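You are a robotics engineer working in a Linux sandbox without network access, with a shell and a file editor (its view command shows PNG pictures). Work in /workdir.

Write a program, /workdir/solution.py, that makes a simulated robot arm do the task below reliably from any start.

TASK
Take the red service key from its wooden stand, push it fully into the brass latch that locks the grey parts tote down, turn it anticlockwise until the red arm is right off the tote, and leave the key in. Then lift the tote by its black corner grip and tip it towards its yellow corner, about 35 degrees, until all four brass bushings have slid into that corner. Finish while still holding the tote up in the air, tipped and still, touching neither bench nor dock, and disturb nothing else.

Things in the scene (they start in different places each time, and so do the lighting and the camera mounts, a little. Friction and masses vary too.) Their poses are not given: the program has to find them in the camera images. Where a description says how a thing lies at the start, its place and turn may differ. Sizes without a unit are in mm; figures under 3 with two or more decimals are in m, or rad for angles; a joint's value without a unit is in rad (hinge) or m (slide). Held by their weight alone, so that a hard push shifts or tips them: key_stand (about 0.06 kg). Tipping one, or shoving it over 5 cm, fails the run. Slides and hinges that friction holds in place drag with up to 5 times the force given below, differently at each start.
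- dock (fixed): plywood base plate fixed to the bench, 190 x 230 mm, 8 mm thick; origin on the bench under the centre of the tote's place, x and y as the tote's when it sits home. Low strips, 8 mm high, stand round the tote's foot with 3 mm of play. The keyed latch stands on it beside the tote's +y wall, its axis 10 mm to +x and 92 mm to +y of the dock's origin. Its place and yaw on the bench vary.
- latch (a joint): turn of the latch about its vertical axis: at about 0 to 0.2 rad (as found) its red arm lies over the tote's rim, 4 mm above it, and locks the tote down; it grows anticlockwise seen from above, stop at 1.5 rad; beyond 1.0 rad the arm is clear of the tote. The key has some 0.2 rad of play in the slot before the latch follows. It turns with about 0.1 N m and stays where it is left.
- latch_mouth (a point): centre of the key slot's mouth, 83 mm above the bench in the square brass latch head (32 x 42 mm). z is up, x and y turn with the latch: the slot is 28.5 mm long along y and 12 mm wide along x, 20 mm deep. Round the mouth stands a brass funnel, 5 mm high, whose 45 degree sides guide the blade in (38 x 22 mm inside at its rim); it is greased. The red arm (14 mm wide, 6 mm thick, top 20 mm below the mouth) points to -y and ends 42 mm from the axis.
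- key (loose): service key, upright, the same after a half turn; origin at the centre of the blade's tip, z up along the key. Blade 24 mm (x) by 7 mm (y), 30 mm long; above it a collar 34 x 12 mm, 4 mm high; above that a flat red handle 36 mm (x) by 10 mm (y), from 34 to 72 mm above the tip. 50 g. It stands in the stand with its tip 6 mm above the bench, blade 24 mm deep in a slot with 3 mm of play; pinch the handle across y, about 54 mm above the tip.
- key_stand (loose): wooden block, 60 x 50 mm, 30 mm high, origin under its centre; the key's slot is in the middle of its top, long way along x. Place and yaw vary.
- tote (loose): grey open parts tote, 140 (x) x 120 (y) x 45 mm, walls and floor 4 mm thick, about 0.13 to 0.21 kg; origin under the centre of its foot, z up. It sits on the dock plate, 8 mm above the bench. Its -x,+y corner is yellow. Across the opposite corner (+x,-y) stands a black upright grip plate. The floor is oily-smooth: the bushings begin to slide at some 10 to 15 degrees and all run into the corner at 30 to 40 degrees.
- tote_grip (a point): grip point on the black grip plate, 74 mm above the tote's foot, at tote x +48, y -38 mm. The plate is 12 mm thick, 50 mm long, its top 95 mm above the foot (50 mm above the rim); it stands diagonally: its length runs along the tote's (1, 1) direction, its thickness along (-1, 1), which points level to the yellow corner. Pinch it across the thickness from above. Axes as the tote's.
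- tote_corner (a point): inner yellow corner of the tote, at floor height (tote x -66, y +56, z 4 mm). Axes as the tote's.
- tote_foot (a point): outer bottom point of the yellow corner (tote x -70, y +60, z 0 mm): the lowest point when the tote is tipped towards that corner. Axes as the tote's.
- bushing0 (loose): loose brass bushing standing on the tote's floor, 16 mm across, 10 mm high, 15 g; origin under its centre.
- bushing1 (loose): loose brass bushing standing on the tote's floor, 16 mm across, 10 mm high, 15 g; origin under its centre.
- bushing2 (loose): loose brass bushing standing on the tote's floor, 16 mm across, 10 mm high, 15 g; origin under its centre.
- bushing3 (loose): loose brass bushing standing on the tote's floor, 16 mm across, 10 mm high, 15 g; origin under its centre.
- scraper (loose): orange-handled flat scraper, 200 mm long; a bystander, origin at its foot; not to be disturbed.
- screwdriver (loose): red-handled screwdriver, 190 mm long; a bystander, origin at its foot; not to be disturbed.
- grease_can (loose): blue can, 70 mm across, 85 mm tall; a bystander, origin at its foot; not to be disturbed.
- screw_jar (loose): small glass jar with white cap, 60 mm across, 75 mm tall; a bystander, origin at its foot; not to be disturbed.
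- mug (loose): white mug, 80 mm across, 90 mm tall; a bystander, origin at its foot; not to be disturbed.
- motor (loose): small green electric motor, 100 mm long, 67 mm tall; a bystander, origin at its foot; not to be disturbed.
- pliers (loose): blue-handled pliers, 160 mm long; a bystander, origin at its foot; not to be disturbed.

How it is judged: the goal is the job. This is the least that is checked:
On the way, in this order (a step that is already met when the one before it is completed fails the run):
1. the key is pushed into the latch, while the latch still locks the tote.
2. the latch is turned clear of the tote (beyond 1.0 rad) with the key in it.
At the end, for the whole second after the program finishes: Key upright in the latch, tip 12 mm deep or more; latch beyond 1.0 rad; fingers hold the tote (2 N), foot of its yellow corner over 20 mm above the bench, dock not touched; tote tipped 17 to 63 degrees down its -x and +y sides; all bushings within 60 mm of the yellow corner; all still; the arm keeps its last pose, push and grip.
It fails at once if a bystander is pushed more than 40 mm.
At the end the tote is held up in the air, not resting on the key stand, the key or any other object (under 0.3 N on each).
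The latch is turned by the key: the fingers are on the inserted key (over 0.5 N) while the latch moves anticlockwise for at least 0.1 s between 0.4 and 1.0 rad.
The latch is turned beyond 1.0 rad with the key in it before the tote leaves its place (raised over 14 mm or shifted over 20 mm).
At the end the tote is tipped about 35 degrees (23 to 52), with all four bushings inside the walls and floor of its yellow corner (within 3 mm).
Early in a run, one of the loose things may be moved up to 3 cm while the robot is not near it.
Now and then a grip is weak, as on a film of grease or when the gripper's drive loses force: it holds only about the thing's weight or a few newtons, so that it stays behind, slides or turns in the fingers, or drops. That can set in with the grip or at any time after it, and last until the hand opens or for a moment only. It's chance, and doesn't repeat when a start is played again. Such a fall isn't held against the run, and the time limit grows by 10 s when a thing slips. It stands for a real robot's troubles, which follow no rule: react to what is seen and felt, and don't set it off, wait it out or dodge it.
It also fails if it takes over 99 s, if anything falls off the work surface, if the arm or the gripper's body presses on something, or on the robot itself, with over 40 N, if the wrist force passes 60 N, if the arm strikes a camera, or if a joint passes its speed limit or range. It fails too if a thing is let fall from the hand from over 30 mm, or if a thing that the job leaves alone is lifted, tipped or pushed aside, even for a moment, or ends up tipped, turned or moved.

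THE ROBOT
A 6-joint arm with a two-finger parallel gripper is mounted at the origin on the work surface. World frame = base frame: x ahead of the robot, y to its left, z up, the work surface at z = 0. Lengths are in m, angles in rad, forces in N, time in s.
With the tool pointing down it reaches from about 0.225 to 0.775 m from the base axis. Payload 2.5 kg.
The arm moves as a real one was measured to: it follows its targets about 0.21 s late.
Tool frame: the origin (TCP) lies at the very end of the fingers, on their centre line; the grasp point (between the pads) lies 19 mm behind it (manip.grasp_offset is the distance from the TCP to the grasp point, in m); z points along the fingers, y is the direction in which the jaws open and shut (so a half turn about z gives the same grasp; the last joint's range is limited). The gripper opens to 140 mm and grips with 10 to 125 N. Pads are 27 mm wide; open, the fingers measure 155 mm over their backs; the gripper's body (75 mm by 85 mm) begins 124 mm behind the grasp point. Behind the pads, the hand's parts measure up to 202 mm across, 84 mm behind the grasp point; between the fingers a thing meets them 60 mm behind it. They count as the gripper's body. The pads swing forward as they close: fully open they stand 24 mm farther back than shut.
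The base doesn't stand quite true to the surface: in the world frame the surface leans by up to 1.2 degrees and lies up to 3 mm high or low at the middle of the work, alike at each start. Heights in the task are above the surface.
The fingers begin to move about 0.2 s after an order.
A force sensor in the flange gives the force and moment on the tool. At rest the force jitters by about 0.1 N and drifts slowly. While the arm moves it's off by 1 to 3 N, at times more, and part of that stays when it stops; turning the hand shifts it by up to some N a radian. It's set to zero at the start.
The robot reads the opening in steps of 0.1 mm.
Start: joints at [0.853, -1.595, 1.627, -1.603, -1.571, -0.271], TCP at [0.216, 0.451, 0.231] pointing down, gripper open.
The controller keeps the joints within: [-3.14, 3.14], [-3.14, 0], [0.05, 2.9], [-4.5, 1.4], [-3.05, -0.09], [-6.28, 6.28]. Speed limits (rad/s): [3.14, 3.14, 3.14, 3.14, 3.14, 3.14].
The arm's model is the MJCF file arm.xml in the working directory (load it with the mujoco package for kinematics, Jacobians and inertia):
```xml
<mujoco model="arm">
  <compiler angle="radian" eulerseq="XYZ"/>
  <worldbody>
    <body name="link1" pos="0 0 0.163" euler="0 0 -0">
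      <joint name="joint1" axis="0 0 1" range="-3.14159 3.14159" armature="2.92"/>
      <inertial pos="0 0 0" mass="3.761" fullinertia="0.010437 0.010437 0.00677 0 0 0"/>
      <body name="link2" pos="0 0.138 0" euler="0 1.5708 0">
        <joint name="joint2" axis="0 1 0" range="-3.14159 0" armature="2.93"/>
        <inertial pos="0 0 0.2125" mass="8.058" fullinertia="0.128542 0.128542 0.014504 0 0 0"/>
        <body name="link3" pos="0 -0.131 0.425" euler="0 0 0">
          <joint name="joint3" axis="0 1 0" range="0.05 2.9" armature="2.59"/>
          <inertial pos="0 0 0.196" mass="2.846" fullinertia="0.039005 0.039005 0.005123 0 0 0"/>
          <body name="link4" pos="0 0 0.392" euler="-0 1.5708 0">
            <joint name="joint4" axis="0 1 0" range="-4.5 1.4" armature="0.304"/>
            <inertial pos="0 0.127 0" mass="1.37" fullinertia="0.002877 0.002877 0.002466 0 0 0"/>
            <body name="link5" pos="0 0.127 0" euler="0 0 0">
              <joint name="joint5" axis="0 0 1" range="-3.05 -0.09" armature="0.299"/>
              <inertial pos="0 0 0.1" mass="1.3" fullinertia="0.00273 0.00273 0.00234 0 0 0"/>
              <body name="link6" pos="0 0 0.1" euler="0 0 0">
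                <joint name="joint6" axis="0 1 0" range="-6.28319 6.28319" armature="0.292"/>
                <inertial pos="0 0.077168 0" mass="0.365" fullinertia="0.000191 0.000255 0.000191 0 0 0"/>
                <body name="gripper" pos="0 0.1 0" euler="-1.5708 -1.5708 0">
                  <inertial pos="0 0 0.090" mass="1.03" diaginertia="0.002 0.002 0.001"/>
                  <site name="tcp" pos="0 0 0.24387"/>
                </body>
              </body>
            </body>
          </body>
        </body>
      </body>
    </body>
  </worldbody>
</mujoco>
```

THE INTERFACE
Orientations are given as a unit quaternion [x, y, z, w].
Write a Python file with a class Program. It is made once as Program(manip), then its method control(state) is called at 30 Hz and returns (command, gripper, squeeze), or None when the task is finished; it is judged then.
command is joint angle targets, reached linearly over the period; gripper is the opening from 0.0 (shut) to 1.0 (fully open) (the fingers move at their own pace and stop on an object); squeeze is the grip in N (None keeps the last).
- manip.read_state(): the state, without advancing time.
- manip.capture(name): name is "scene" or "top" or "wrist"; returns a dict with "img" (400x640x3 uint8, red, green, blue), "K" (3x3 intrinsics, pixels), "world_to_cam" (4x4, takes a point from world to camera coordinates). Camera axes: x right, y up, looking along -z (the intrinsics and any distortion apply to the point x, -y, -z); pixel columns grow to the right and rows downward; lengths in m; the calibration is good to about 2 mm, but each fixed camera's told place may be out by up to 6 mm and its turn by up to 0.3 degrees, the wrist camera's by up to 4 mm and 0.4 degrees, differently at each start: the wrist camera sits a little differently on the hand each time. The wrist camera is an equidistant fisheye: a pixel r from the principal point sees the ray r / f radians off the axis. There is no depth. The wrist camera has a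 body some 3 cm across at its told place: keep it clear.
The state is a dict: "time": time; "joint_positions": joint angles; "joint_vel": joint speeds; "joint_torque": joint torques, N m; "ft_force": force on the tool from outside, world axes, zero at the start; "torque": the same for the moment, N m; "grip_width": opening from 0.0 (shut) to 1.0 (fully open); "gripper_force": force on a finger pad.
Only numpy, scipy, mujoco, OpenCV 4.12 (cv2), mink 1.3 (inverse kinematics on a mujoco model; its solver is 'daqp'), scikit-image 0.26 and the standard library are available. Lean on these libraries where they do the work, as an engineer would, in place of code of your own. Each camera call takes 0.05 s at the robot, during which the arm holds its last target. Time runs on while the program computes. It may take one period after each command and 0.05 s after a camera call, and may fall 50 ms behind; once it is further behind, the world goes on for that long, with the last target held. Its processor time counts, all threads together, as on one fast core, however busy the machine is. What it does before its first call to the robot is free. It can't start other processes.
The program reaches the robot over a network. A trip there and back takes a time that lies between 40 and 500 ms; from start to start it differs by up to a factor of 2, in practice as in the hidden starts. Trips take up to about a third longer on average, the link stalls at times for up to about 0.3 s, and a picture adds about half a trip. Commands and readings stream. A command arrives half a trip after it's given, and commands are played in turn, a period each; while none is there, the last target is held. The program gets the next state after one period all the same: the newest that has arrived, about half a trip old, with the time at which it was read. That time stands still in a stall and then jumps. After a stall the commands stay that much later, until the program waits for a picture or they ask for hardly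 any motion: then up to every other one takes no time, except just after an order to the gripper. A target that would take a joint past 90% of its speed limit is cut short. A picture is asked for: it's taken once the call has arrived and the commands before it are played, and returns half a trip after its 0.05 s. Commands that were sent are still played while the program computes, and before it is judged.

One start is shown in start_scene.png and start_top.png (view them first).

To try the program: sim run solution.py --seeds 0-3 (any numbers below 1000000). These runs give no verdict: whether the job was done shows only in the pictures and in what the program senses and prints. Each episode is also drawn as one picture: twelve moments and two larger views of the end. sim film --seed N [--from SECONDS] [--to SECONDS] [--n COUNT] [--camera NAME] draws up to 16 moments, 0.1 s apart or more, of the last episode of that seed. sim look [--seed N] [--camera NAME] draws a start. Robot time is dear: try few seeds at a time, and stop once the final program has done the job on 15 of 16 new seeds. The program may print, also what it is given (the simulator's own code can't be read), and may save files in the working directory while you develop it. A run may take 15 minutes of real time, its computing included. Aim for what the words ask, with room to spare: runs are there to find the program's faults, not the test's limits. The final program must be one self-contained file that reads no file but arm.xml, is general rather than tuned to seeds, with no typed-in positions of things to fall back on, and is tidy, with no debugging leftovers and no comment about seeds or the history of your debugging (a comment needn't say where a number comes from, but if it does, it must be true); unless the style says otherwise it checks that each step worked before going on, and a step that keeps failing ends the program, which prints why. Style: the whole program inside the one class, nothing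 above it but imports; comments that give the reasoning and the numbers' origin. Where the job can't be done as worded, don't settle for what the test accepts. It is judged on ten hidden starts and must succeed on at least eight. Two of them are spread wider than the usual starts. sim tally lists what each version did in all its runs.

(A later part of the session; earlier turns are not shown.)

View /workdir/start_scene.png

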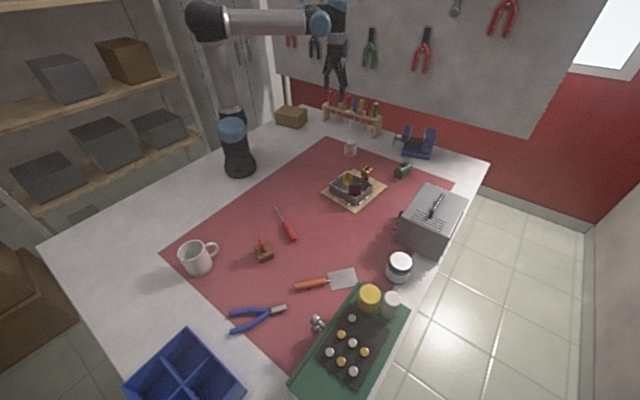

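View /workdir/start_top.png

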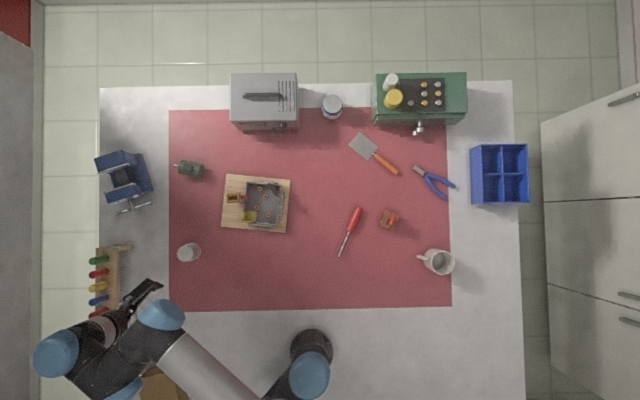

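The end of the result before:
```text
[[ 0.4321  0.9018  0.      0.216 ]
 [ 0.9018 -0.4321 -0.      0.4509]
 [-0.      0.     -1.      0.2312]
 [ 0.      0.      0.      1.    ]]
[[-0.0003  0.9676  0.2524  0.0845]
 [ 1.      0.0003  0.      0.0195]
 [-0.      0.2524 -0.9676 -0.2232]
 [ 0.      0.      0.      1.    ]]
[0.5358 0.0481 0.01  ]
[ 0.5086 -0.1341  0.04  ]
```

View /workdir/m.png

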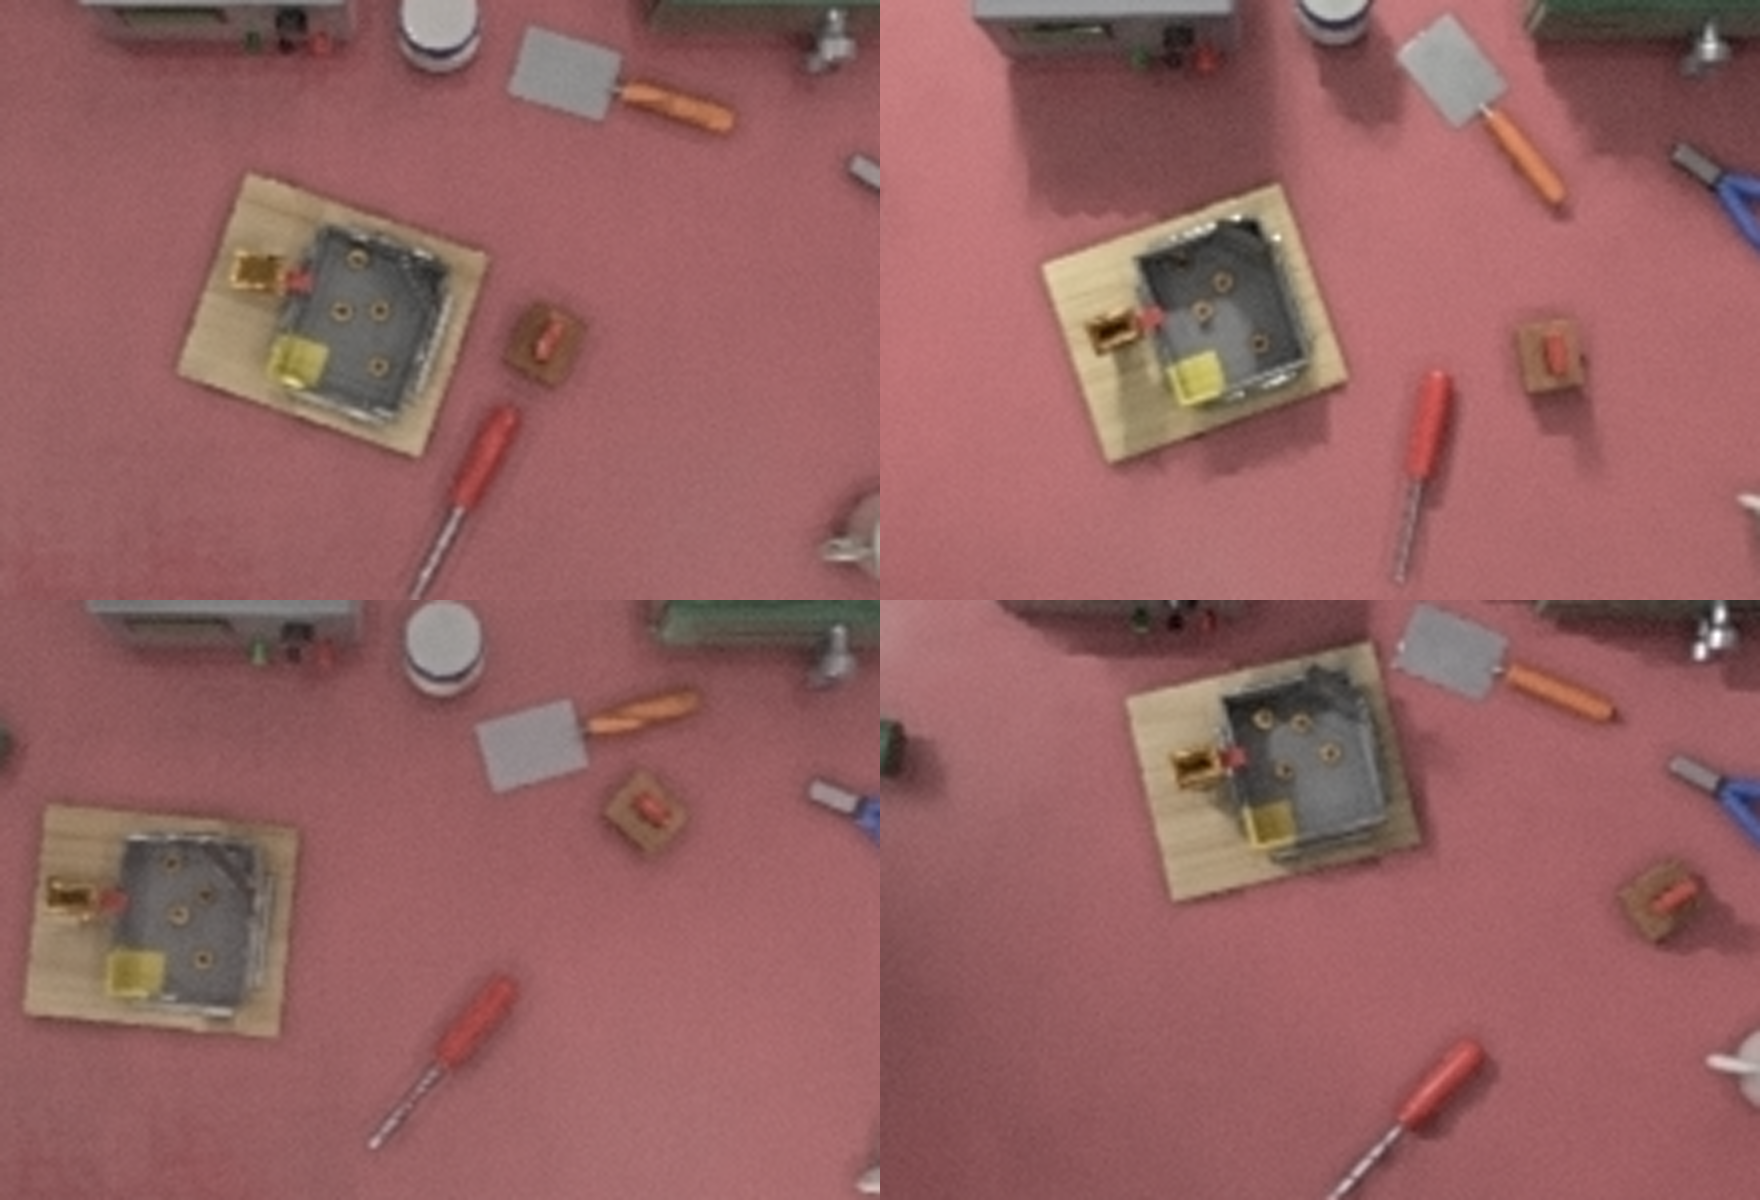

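```bash
cd /workdir; cat > dev/probe1.py <<'E'
import numpy as np, pickle, glob, mujoco, time
from scipy.spatial.transform import Rotation as Rot
class Program:
    def __init__(s, manip):
        s.m=manip; s.M=mujoco.MjModel.from_xml_path('arm.xml'); s.D=mujoco.MjData(s.M); s.g=s.run(); s.q=None; s.op=1.; s.log=[]; s.pics=[]
    def fk(s,q):
        s.D.qpos[:]=q; mujoco.mj_kinematics(s.M,s.D); mujoco.mj_comPos(s.M,s.D)
        return s.D.site_xpos[0].copy(), s.D.site_xmat[0].reshape(3,3).copy()
    def ik(s,p,R,q):
        J=np.zeros((6,6))
        for i in range(6):
            p0,R0=s.fk(q); mujoco.mj_jacSite(s.M,s.D,J[:3],J[3:],0)
            q=q+np.linalg.solve(J,np.r_[p-p0,Rot.from_matrix(R@R0.T).as_rotvec()])
        return q
    def R(s,y): return Rot.from_euler('z',y).as_matrix()@np.diag([1,-1,-1])
    def move(s,p,y,T):
        p0,y0=s.p,s.y; n=int(T*30); p=np.array(p)
        for i in range(1,n+1):
            t=i/n; t=t**3*(10-15*t+6*t*t)
            s.q=s.ik(p0+(p-p0)*t,s.R(y0+(y-y0)*t),s.q); yield
        s.p,s.y=p,y
    def wait(s,T):
        for i in range(int(T*30)): yield
    def pic(s):
        yield from s.wait(.5)
        r=s.m.capture('wrist'); r['state']=s.m.read_state(); r['qc']=s.q; s.pics.append(r)
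    def run(s):
        s.q=s.st['joint_positions'].copy(); s.p,R=s.fk(s.q); s.y=np.arctan2(R[1,0],R[0,0])
        L=np.array([.57,.115]); 
        for y,c,z in ((1.57,(.54,.05),.2),(3.14,(.54,.05),.2),(1.2,L,.14),(0,(.54,.05),.2),(-1.57,(.54,.05),.2),(-1.9,L,.14)):
            yield from s.move([*c,z],y,2.); yield from s.pic()
        s.op=.35
        for y,c,z in ((-.4,(.509,-.134),.16),(-.4,(.509,-.134),.1),(1.2,(.509,-.134),.1),(2.7,(.509,-.134),.1)):
            yield from s.move([*c,z],y,2.); yield from s.pic()
        s.op=0
        yield from s.move([.4,-.05,.1],1.57,2.); yield from s.pic()
        pickle.dump((s.pics,s.log),open('data/p1.pkl','wb'))
    def control(s, st):
        s.st=st
        try: next(s.g)
        except StopIteration: return None
        s.log.append((st,s.q,s.op))
        return s.q,s.op,40
E
sim run dev/probe1.py --seeds 0; python -c "
import pickle,cv2,numpy as np
P,L=pickle.load(open('data/p1.pkl','rb'))
I=[p['img'][:,:,::-1] for p in P]; I.append(I[0]*0)
cv2.imwrite('m.png',np.vstack([np.hstack(I[i:i+3]) for i in range(0,12,3)]))"
```

View /workdir/m.png

```text
seed 0: ran (35.27 s)
  peaks (forces smoothed over 0.04 s; joint_speed as a share of its limit): {'wrist_N': 0.97, 'joint_speed': 0.59}
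seed 0 drawn, picture: /workdir/pics/film_2_0.png
1 run
```

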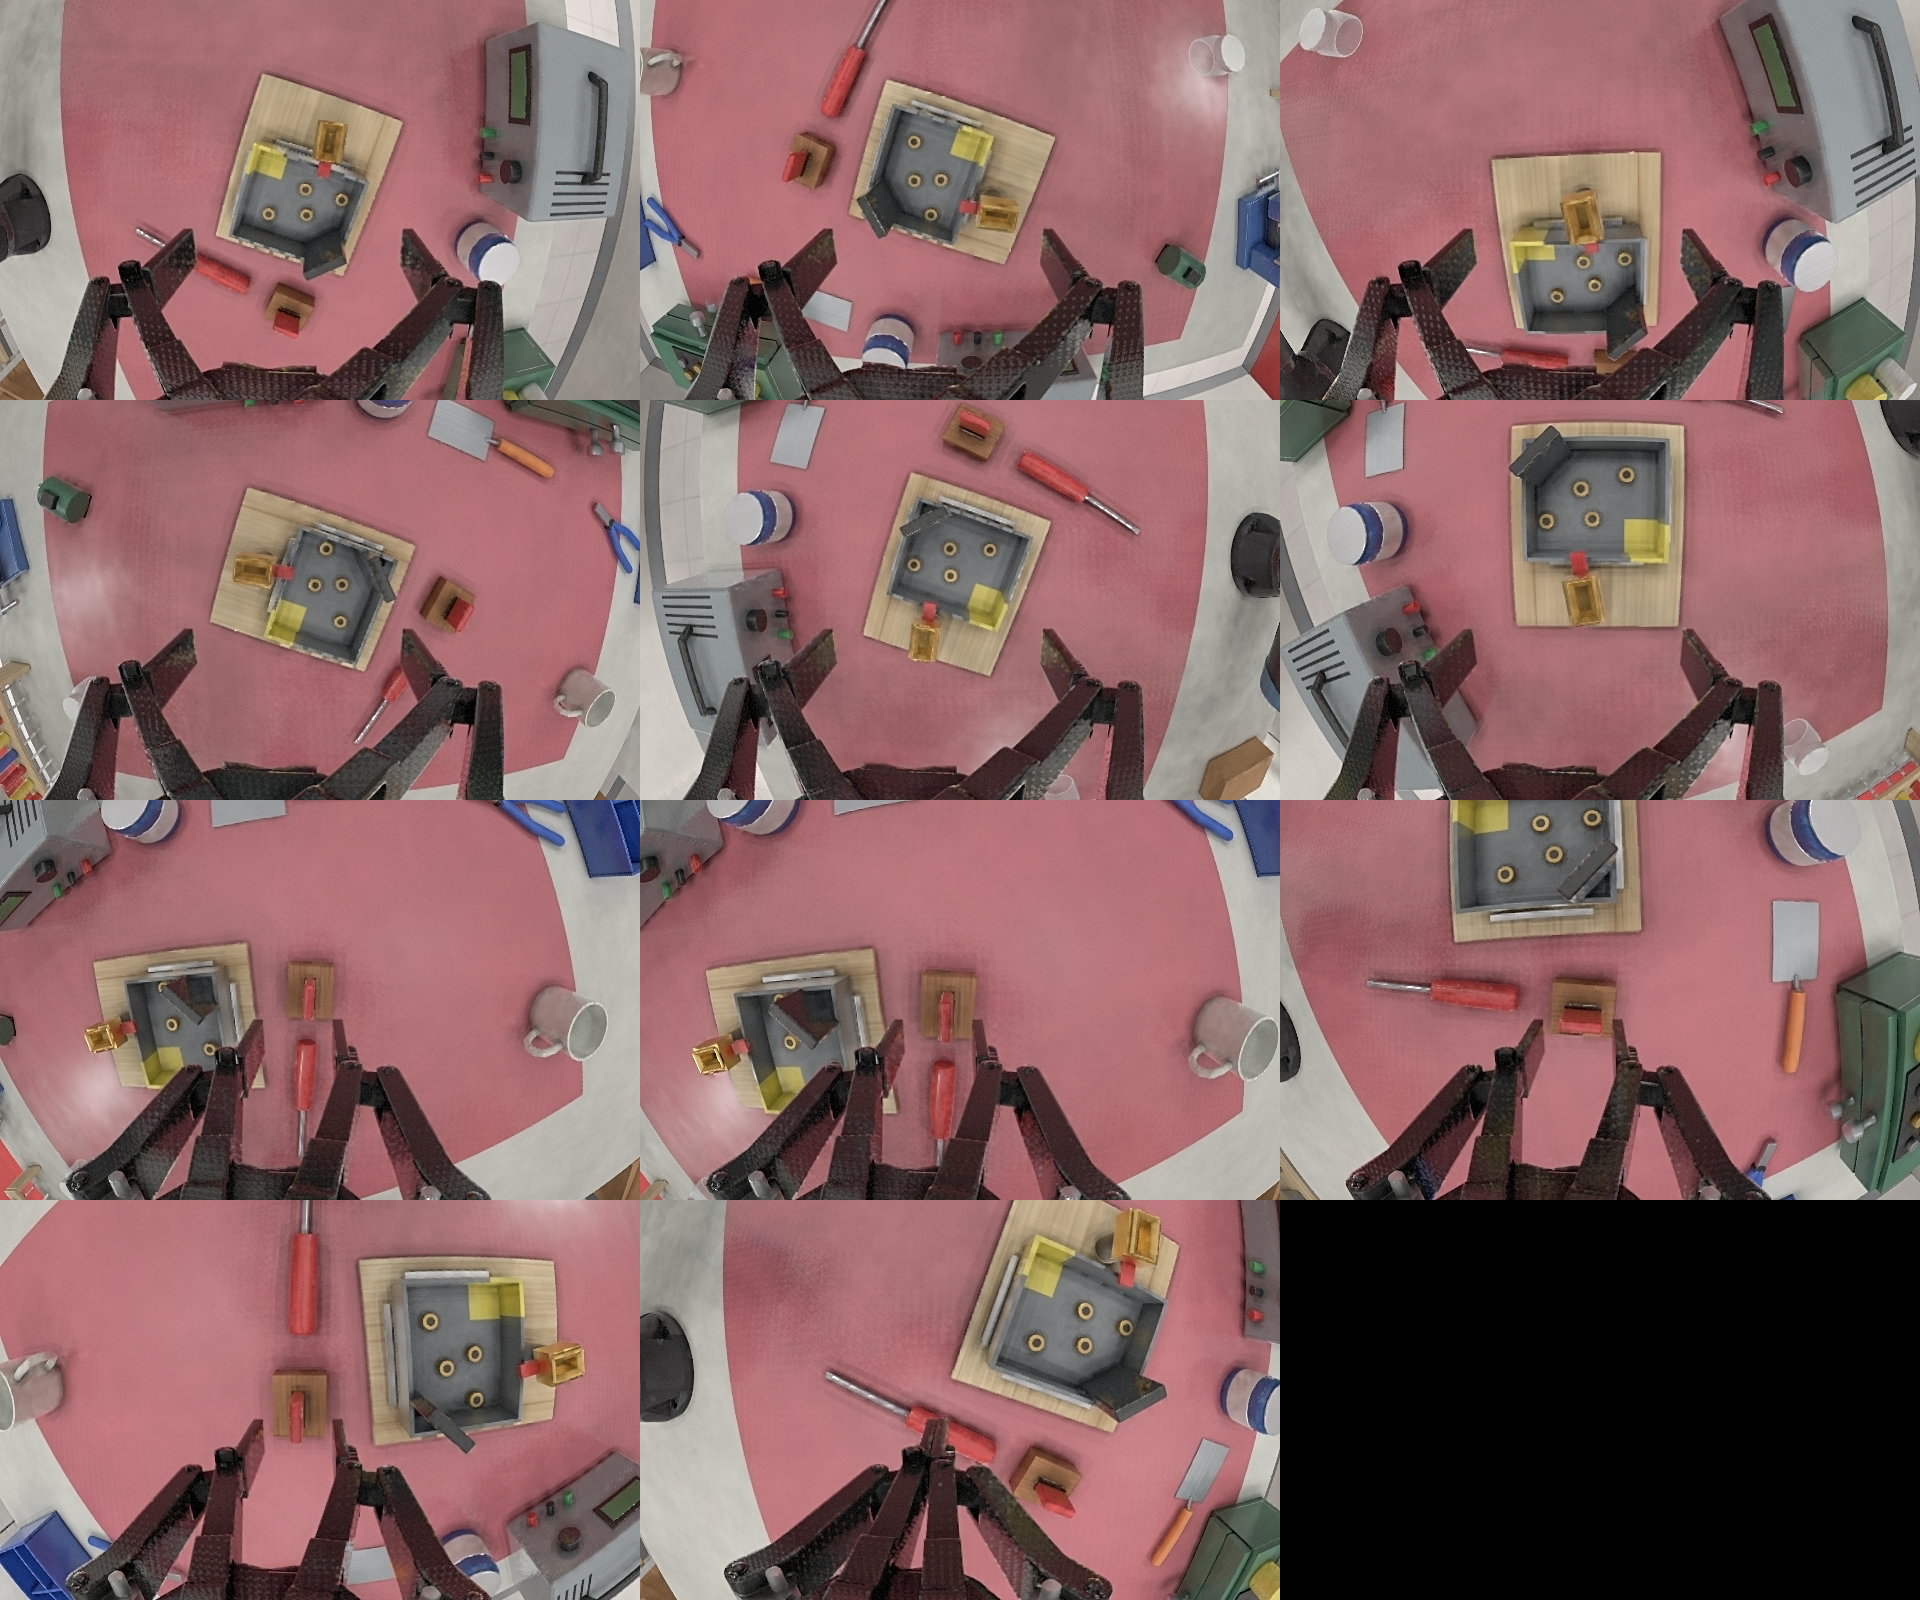

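```bash
cd /workdir; cat > dev/z.py <<'E'
import pickle,cv2,numpy as np,mujoco
np.set_printoptions(precision=4,suppress=True,linewidth=200)
P,L=pickle.load(open('data/p1.pkl','rb'))
def crop(i,u,v,h=80): return cv2.resize(P[i]['img'][max(0,v-h):max(0,v-h)+2*h,u-h:u+h,::-1],(640,640),interpolation=cv2.INTER_CUBIC)
cv2.imwrite('m.png',np.vstack([np.hstack([crop(2,300,240),crop(5,310,160),crop(5,280,80)]),np.hstack([crop(7,305,200,50),crop(8,305,200,50),crop(10,450,60,60)])]))
m=mujoco.MjModel.from_xml_path('arm.xml');D=mujoco.MjData(m)
def fk(q):
    D.qpos[:]=q;mujoco.mj_kinematics(m,D)
    T=np.eye(4);T[:3,:3]=D.site_xmat[0].reshape(3,3);T[:3,3]=D.site_xpos[0];return T
for p in P:
    s=p['state'];T=fk(s['joint_positions'])
    X=np.linalg.inv(T)@np.linalg.inv(p['world_to_cam'])
    print(s['time'],(T[:3,3]-fk(p['qc'])[:3,3])*1e3,X[:3,3]*1e3,X[:3,2],s['ft_force'],s['torque'],s['grip_width'])
for s,q,op in L[:100:2]: print(s['time'],(fk(s['joint_positions'])[:3,3])*1e3,fk(q)[:3,3]*1e3,s['ft_force'])
print([(round(s['time'],2),round(s['grip_width'],3),op) for s,q,op in L[445:490]])
E
python dev/z.py
```

View /workdir/m.png

```text
2.8917 [-0.0127  0.0093 -0.0029] [  84.5933   19.5082 -223.1971] [ 0.2524  0.0001 -0.9676] [-5.0285 -0.0307 -0.5112] [ 0.0073  0.1707 -0.0026] 1.0000857142857142
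5.9417 [ 0.0013 -0.0049  0.0038] [  84.5207   19.5779 -223.1893] [ 0.2524  0.0001 -0.9676] [-12.8195 -12.8392  -0.6028] [-0.4475  0.4426 -0.0822] 1.0000857142857142
9.0 [ 0.0016 -0.0036  0.008 ] [  84.5223   19.5217 -223.1949] [ 0.2524 -0.     -0.9676] [-1.2557  0.0407 -0.0012] [-0.0035  0.0432  0.0096] 1.0000857142857142
12.075 [ 0.0018  0.0038 -0.0025] [  84.5376   19.5108 -223.1819] [ 0.2524 -0.     -0.9676] [ 8.7228 -6.9737 -0.6448] [-0.2546 -0.2934 -0.1104] 1.0000857142857142
15.125 [0.0039 0.     0.005 ] [  84.5332   19.527  -223.1877] [ 0.2524 -0.     -0.9676] [  0.5999 -20.4611  -0.8538] [-0.7031 -0.0122 -0.1852] 1.0000857142857142
18.2 [-0.0015 -0.003  -0.0034] [  84.5445   19.5455 -223.2104] [ 0.2524  0.     -0.9676] [ -3.4691 -20.8736  -0.441 ] [-0.7211  0.1286 -0.1807] 1.0000857142857142
21.2833 [-0.0017  0.0061 -0.0063] [  84.5145   19.5299 -223.1972] [ 0.2524  0.0001 -0.9676] [  8.1738 -10.9798  -0.0009] [-0.3832 -0.2751 -0.1359] 0.3499285714285714
24.3583 [-0.0024  0.0017  0.0004] [  84.528    19.553  -223.2044] [ 0.2524  0.0001 -0.9676] [  8.3628 -12.1211  -0.2913] [-0.4315 -0.2843 -0.1349] 0.3499285714285714
27.5417 [-0.0015  0.0001 -0.0058] [  84.5275   19.5558 -223.1982] [ 0.2524  0.     -0.9676] [-0.6854  0.2716 -0.0266] [ 0.0125  0.0351 -0.0042] 0.3499285714285714
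30.75 [-0.0017  0.0033  0.0004] [  84.5226   19.5545 -223.1918] [ 0.2524  0.0001 -0.9676] [-12.3642  -8.3144   0.5395] [-0.2877  0.4337 -0.0299] 0.3499285714285714
33.8 [ 0.0041 -0.0064 -0.0007] [  84.5203   19.5499 -223.1955] [ 0.2524 -0.     -0.9676] [-4.192   0.0744 -0.3409] [-0.0041  0.1544  0.0043] 0.0
0.0 [216.0408 450.9256 231.1927] [216.0554 450.9075 231.1913] [0. 0. 0.]
0.0 [216.0408 450.9256 231.1927] [216.4159 450.4613 231.1566] [0. 0. 0.]
0.0 [216.0408 450.9256 231.1927] [217.689  448.8858 231.034 ] [0. 0. 0.]
0.0417 [216.0408 450.9256 231.1927] [220.3269 445.6212 230.78  ] [ 0.2385 -0.1972  0.0073]
0.1 [216.0353 450.9282 231.1927] [224.6619 440.2562 230.3626] [-0.0033 -0.1441  0.0745]
0.1667 [216.0408 450.9256 231.1927] [230.9161 432.5161 229.7604] [0.1332 0.0217 0.0471]
0.2417 [216.0408 450.9256 231.1927] [239.2107 422.2509 228.9618] [-0.0148 -0.031   0.0026]
0.3 [216.0719 450.8997 231.1925] [249.5756 409.4235 227.9638] [-0.1973 -0.102  -0.0287]
0.3667 [216.192  450.7448 231.1762] [261.9592 394.0978 226.7714] [-0.3918  0.0068 -0.0177]
0.4333 [216.6741 450.1328 231.1252] [276.2381 376.4266 225.3966] [-0.5758  0.1201 -0.1819]
0.4917 [217.6866 448.885  231.0271] [292.226  356.6402 223.8572] [-0.826   0.9758 -0.4223]
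0.5583 [219.8367 446.2467 230.8151] [309.6845 335.034  222.1762] [-1.4993  1.3536 -0.5838]
0.6417 [224.5145 440.5553 230.3716] [328.3313 311.957  220.3807] [-1.3133  1.8358  0.4241]
0.7 [229.3781 434.6961 229.937 ] [347.8511 287.7997 218.5012] [-2.0162  1.1426 -0.2695]
0.7667 [236.6998 425.8953 229.2716] [367.9041 262.9824 216.5704] [-2.8711  1.3886  1.2574]
0.8417 [247.3092 413.197  228.3213] [388.1366 237.9431 214.6223] [-1.684   0.5167 -0.4788]
0.9 [257.2947 401.2659 227.4108] [408.1897 213.1258 212.6915] [-2.0266  0.9764 -0.322 ]
0.9583 [268.7488 387.6036 226.3627] [427.7094 188.9686 210.812 ] [-2.5567  0.9669 -0.7067]
1.025 [283.4789 370.0153 225.0003] [446.3563 165.8916 209.0166] [ 0.4279  1.6954 -0.1578]
1.1 [301.2175 348.6825 223.3198] [463.8147 144.2854 207.3356] [-2.0169  1.2984 -0.6263]
1.175 [320.4664 325.5318 221.4958] [479.8027 124.499  205.7962] [-2.0811  0.4417 -0.217 ]
1.2333 [336.4787 306.2604 219.963 ] [494.0815 106.8278 204.4213] [-2.6098  1.2702 -0.6458]
1.3083 [358.033  280.2866 217.9583] [506.4652  91.5021 203.2289] [-4.4802  1.6243 -0.7725]
1.3667 [375.0987 259.4759 216.2174] [516.8301  78.6747 202.2309] [-3.1409  2.9395 -1.2863]
1.425 [392.244  238.4782 214.6123] [525.1246  68.4095 201.4323] [-2.6555  0.4216 -1.4952]
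1.5 [413.956  211.6524 212.5636] [531.3788  60.6694 200.8301] [-3.0022  2.0719 -0.3076]
1.575 [434.861  185.5604 210.5893] [535.7139  55.3044 200.4127] [-3.8382  0.7143 -0.0554]
1.6417 [452.3936 163.4589 208.9218] [538.3518  52.0398 200.1587] [-2.5405  0.305   1.4506]
1.7083 [468.6586 142.7758 207.3626] [539.6248  50.4643 200.0361] [-2.9997  0.3733 -0.4846]
1.775 [483.4145 123.856  205.9146] [539.9854  50.0181 200.0014] [-4.2182  0.869  -0.4231]
1.8333 [494.9446 108.98   204.7579] [540.  50. 200.] [-4.3398  0.2583 -0.4552]
1.9083 [507.7039  92.4042 203.4376] [540.  50. 200.] [-3.7977 -0.578  -0.4299]
1.9667 [515.9669  81.6082 202.5551] [540.  50. 200.] [-3.4867 -0.5694 -0.4627]
2.025 [522.7706  72.6927 201.8182] [540.  50. 200.] [-3.6413  0.2732 -1.1429]
2.1 [529.438   63.9115 201.0757] [540.  50. 200.] [-4.9552 -0.3641 -0.1558]
2.1667 [533.5698  58.451  200.6093] [540.  50. 200.] [-4.9215  0.0534 -0.5805]
2.2417 [536.5284  54.536  200.3564] [540.  50. 200.] [-5.1138 -0.1623  0.0217]
2.3 [537.9045  52.7179 200.1674] [540.  50. 200.] [-5.5081  0.9692 -0.1204]
2.9083 [539.9877  50.0093 199.9908] [540.  50. 200.] [-4.9529 -0.0339 -0.4475]
2.9917 [539.9982  50.0054 200.0026] [540.  50. 200.] [-5.0409  0.2779 -0.6208]
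3.0583 [539.9936  50.0061 199.9967] [540.  50. 200.] [-4.9725  0.1196 -0.6655]
3.1333 [540.0016  50.0007 200.0038] [540.  50. 200.] [-5.0152  0.3619 -0.7458]
3.2 [540.002   50.0006 199.9975] [540.  50. 200.] [-4.9672  0.1109 -0.4818]
3.2583 [540.0016  50.0007 200.0038] [540.  50. 200.] [-4.8879  0.3641 -0.5411]
3.3333 [539.9979  50.0013 199.9963] [540.  50. 200.] [-4.89    0.3029 -0.5491]
3.3917 [540.002   50.0006 199.9975] [540.  50. 200.] [-4.846   0.2133 -0.3907]
3.4583 [539.9979  50.0013 199.9963] [540.  50. 200.] [-5.2693  0.5186 -0.1772]
3.525 [540.002   50.0006 199.9975] [540.  50. 200.] [-5.1806  0.6916 -0.5912]
3.6 [539.9979  50.0013 199.9963] [540.  50. 200.] [-5.8689  0.3658 -0.9189]
3.65 [540.002   50.0006 199.9975] [540.  50. 200.] [-5.7732  0.3569 -0.7912]
[(17.46, 1.0, 1.0), (17.5, 1.0, 1.0), (17.52, 1.0, 1.0), (17.55, 1.0, 1.0), (17.6, 1.0, 1.0), (17.63, 1.0, 0.35), (18.23, 1.0, 0.35), (18.26, 1.0, 0.35), (18.29, 1.0, 0.35), (18.33, 1.0, 0.35), (18.36, 1.0, 0.35), (18.39, 1.0, 0.35), (18.43, 1.0, 0.35), (18.47, 1.0, 0.35), (18.49, 1.0, 0.35), (18.51, 1.0, 0.35), (18.56, 1.0, 0.35), (18.58, 1.0, 0.35), (18.62, 1.0, 0.35), (18.66, 1.0, 0.35), (18.7, 1.0, 0.35), (18.73, 1.0, 0.35), (18.76, 0.971, 0.35), (18.8, 0.9, 0.35), (18.82, 0.87, 0.35), (18.85, 0.81, 0.35), (18.89, 0.736, 0.35), (18.93, 0.677, 0.35), (18.97, 0.602, 0.35), (18.99, 0.558, 0.35), (19.02, 0.513, 0.35), (19.05, 0.453, 0.35), (19.1, 0.366, 0.35), (19.12, 0.353, 0.35), (19.16, 0.35, 0.35), (19.19, 0.35, 0.35), (19.23, 0.35, 0.35), (19.26, 0.35, 0.35), (19.3, 0.35, 0.35), (19.33, 0.35, 0.35), (19.37, 0.35, 0.35), (19.39, 0.35, 0.35), (19.43, 0.35, 0.35), (19.47, 0.35, 0.35), (19.49, 0.35, 0.35)]
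```

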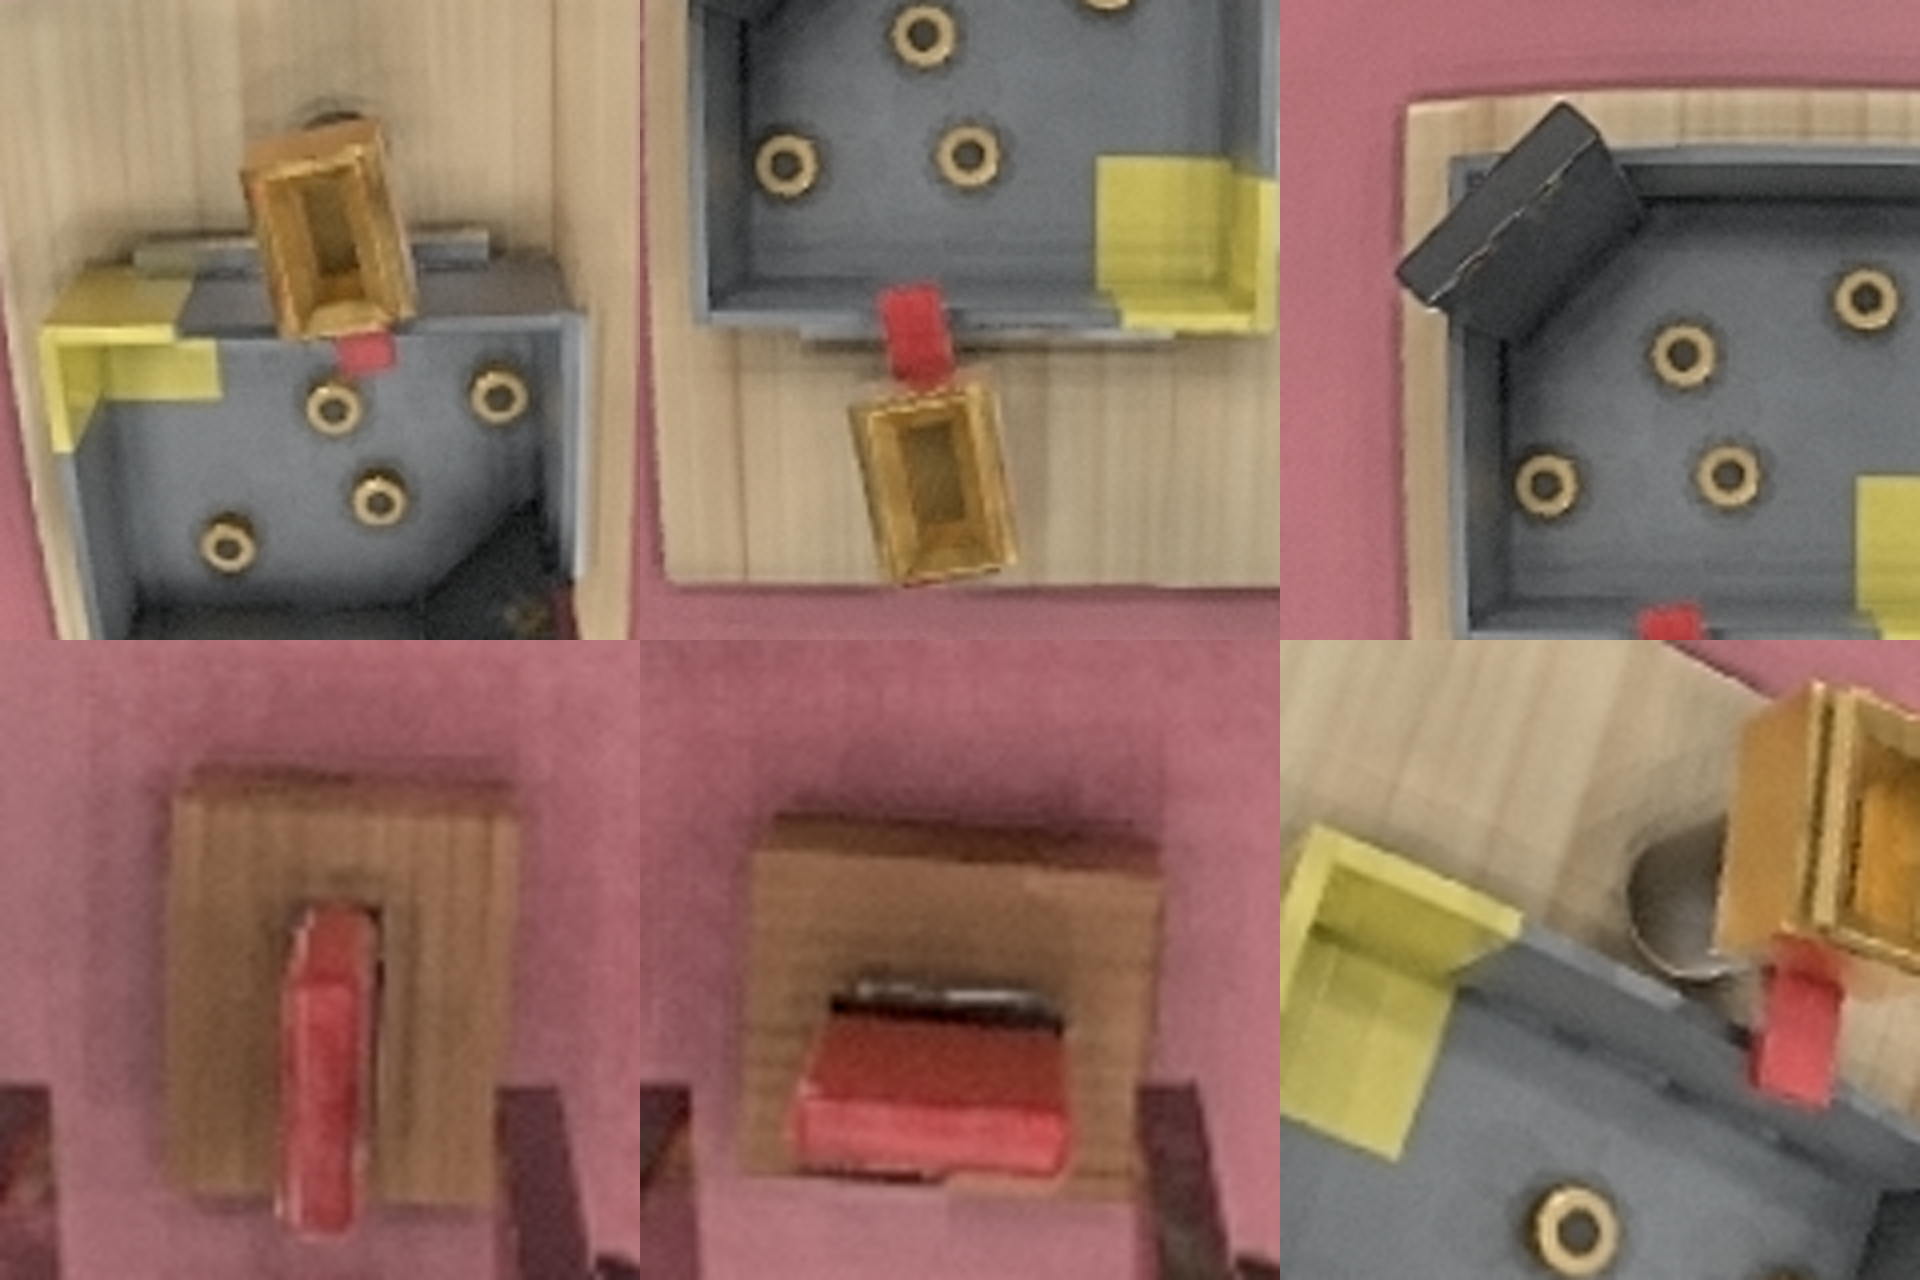

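```bash
cd /workdir; cat > dev/ba.py <<'E'
import pickle,cv2,numpy as np,time,itertools
from scipy.spatial.transform import Rotation as Rot
from scipy.optimize import least_squares
from scipy.ndimage import map_coordinates
np.set_printoptions(precision=3,suppress=True,linewidth=200)
P,L=pickle.load(open('data/p1.pkl','rb'))
def pose(p=(0,0,0),r=(0,0,0)):
    T=np.eye(4);T[:3,3]=p;T[:3,:3]=cv2.Rodrigues(np.array(r,float))[0];return T
def proj(v,X,c):
    W=pose(c[:3],c[3:6])@v['world_to_cam'];p=(X@W[:3,:3].T+W[:3,3])*[1,-1,-1];r=np.hypot(p[:,0],p[:,1]);th=np.arctan2(r,p[:,2])
    return v['K'][:2,2]+p[:,:2]*(v['K'][0,0]*(1+c[6])*th*(1+c[7]*th**2)/r)[:,None]
def sil(T,h,eye,step):
    e=(np.linalg.inv(T)@np.r_[eye,1])[:3];out=[];d=[]
    for a in range(3):
        b,c=(a+1)%3,(a+2)%3
        for sb,sc in itertools.product((-1,1),(-1,1)):
            if (sb*e[b]>h[b])!=(sc*e[c]>h[c]):
                n=max(1,int(2*h[a]/step));p=np.zeros((n,3));p[:,a]=((np.arange(n)+.5)/n*2-1)*max(h[a]-.002,0);p[:,b]=sb*h[b];p[:,c]=sc*h[c];out.append(p);d.append(np.tile(np.eye(3)[a],(n,1)))
    return np.vstack(out),np.vstack(d)
tf=lambda T,p:p@T[:3,:3].T+T[:3,3]
CH={'warm':(0,1,-1),'red':(1,-1,0),'brass':(.5,.5,-1),'green':(-.5,1,-.5)}
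for v in P:
    f=cv2.GaussianBlur(v['img'].astype(np.float32),(0,0),.8)
    for k,w in CH.items(): v[k]=f@np.float32(w)
def model(x):
    D=pose(x[8:11],(x[11],x[12],0))@pose(r=(0,0,x[13]))
    La=D@pose((.01,.092+x[14],0),(0,0,x[15]))@pose((x[16],0,0))
    K=pose(x[17:20],(0,0,x[20]))
    return [(D@pose((0,.025,.004)),np.array([.095,.115,.004]),'warm',.008),
      (La@pose((0,-.03,.06)),np.array([.007,.012,.003]),'red',.003),
      (La@pose((0,0,.0745)),np.array([.016,.021,.0115]),'brass',.003),
      (K@pose((0,0,.015)),np.array([.03,.025,.015]),'warm',.004),
      (K@pose((x[21],x[22],.059),(0,0,x[23])),np.array([.018,.005,.019]),'red',.003)]
def run(V,x,sig,show=None):
  x0=x.copy()
  for reach in (10,6,3,3):
    M=model(x);obs=[]
    for vi,v in enumerate(V):
        eye=np.linalg.inv(v['world_to_cam'])[:3,3]
        for i,(T,h,ch,step) in enumerate(M):
            p,d=sil(T,h,eye,step);uv=proj(v,tf(T,p),x);t=proj(v,tf(T,p+1e-3*d),x)-uv;n=t[:,::-1]*[1,-1];n/=np.linalg.norm(n,axis=1)[:,None]
            n*=np.sign(((uv-proj(v,T[None,:3,3],x))*n).sum(1))[:,None]
            s=np.arange(-reach-1,reach+1.1,.5);g=uv[:,None]+s[None,:,None]*n[:,None]
            pr=map_coordinates(v[ch],[g[...,1],g[...,0]],order=1,cval=np.nan)
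            gr=pr[:,:-4]-pr[:,4:];ok=np.isfinite(gr).all(1);gr=np.nan_to_num(gr);k=gr[:,1:-1].argmax(1)+1;ar=np.arange(len(k))
            a,b,c=gr[ar,k-1],gr[ar,k],gr[ar,k+1];ok&=(b>8)&(b>=a)&(b>=c);off=s[k+2]+.25*(a-c)/np.minimum(a-2*b+c,-1e-6)
            if ok.any(): obs.append((vi,i,p[ok],(uv+off[:,None]*n)[ok],n[ok]))
    def res(x):
        M=model(x);return [((proj(V[vi],tf(M[i][0],p),x)-uv)*n).sum(1)+x[24+i] for vi,i,p,uv,n in obs]
    r=least_squares(lambda z:np.r_[np.concatenate(res(x0+z*sig)),z*.5],(x-x0)/sig,loss='soft_l1',f_scale=.4,max_nfev=12);x=x0+r.x*sig
  R=res(x)
  print('cam',x[:3]*1e3,np.degrees(x[3:6]),x[6:8],'dock',x[8:11]*1e3,np.degrees(x[11:14]),'latch',x[[14,16]]*1e3,x[15],'\n   key',x[17:20]*1e3,x[20],x[21:23]*1e3,x[23],'bias',x[24:],'mad',np.array([np.median(np.abs(np.concatenate([r for r,o in zip(R,obs) if o[1]==i]+[[0]]))) for i in range(5)]))
  if show:
    ims=[]
    for vi in show:
        v=V[vi];im=cv2.resize(v['img'][:,:,::-1],None,fx=4,fy=4,interpolation=cv2.INTER_CUBIC);M=model(x)
        for o in obs:
            if o[0]==vi:
                for a in proj(v,tf(M[o[1]][0],o[2]),x): cv2.circle(im,tuple(int(q) for q in a*4+1.5),2,(255,0,0),-1)
                for a in o[3]: cv2.circle(im,tuple(int(q) for q in a*4+1.5),1,(0,255,0),-1)
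        ims.append(im[:1100,760:1700])
    cv2.imwrite('m.png',np.hstack(ims))
  return x
x=np.zeros(29);x[8:10]=.527,.024;x[13]=-.33;x[15]=.1;x[17:19]=.509,-.134;x[20]=-.45
sig=np.r_[[.003]*3,[.005]*3,1e-5,1e-5,[.02]*3,.02,.02,.2,.01,.2,.005,[.02]*3,.3,.003,.003,.1,[.5]*5]
x=run(P,x,sig);x=run(P,x,sig,[5,8])
x[:8]=0
s2=sig.copy();s2[6:8]=.01;run(P,x,s2)
for idx in ([0,1,3,4],[0,4,7],[2,5,7,9],[0,3,5,6]): run([P[i] for i in idx],x,sig)
E
python dev/ba.py
```

View /workdir/m.png

```text
cam [ 1.86  -1.577 -0.424] [-0.166  0.233  0.47 ] [ 0. -0.] dock [526.257  26.176  -1.634] [ -0.312   0.484 -19.537] latch [-3.19  -0.142] 0.1785260552995468 
   key [ 506.995 -137.681   -1.503] -0.4607185311977084 [0.347 0.159] -0.005658962562429764 bias [-0.241 -0.353 -0.909 -0.125 -1.164] mad [0.181 0.291 0.734 0.254 0.29 ]
cam [ 1.867 -1.575 -0.42 ] [-0.166  0.234  0.47 ] [ 0. -0.] dock [526.257  26.176  -1.634] [ -0.313   0.485 -19.537] latch [-3.194 -0.144] 0.17860375548102075 
   key [ 506.994 -137.681   -1.504] -0.4607214850642363 [0.346 0.16 ] -0.005600780197581966 bias [-0.242 -0.356 -0.912 -0.126 -1.166] mad [0.182 0.292 0.73  0.253 0.29 ]
cam [ 1.65  -2.434 -0.598] [-0.143  0.197  0.465] [ 0.009 -0.005] dock [526.244  26.15   -4.497] [ -0.262   0.459 -19.542] latch [-3.049 -0.157] 0.1793369160104064 
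   key [ 506.956 -137.643   -4.592] -0.461766861367801 [0.414 0.15 ] -0.005603941702703813 bias [-0.331 -0.352 -0.918 -0.125 -1.14 ] mad [0.177 0.265 0.762 0.24  0.313]
cam [ 2.957 -1.415 -0.271] [-0.162  0.388  0.086] [-0. -0.] dock [526.533  25.95   -0.316] [ -0.201   0.344 -19.132] latch [-3.37  -0.084] 0.17699034986305437 
   key [ 508.324 -137.963   -0.278] -0.45569931590993423 [0.013 0.833] -0.013849134548882135 bias [-0.408 -0.306 -1.009 -0.306 -1.204] mad [0.142 0.238 0.678 0.223 0.198]
cam [ 1.1   -3.381 -0.483] [0.085 0.117 0.332] [-0. -0.] dock [526.396  25.991  -0.332] [ -0.281   0.614 -19.382] latch [-3.317 -0.14 ] 0.17297303350171395 
   key [ 507.458 -137.911   -0.924] -0.45614609379127635 [-0.107  0.118] 0.00473894179857982 bias [-0.378 -0.271 -1.053 -0.179 -1.088] mad [0.154 0.133 0.492 0.215 0.18 ]
cam [ 1.588 -0.999 -0.254] [-0.285  0.188  0.485] [-0. -0.] dock [526.236  26.21   -1.585] [ -0.216   0.566 -19.556] latch [-2.811 -0.186] 0.17244670789705874 
   key [ 507.069 -137.414   -1.987] -0.4607565662491586 [ 0.719 -0.119] -0.002553306240949729 bias [-0.395 -0.35  -0.868  0.014 -1.223] mad [0.159 0.196 0.673 0.182 0.385]
cam [ 1.664 -2.912 -0.506] [0.001 0.204 0.405] [ 0. -0.] dock [526.456  26.213  -1.497] [ -0.212   0.749 -19.483] latch [-3.28  -0.273] 0.17198395382253584 
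   key [ 507.241 -137.844   -1.642] -0.45845737404924236 [0.373 0.038] 0.0005710745050662011 bias [-0.245 -0.307 -0.887 -0.123 -1.035] mad [0.142 0.19  0.559 0.224 0.266]
```

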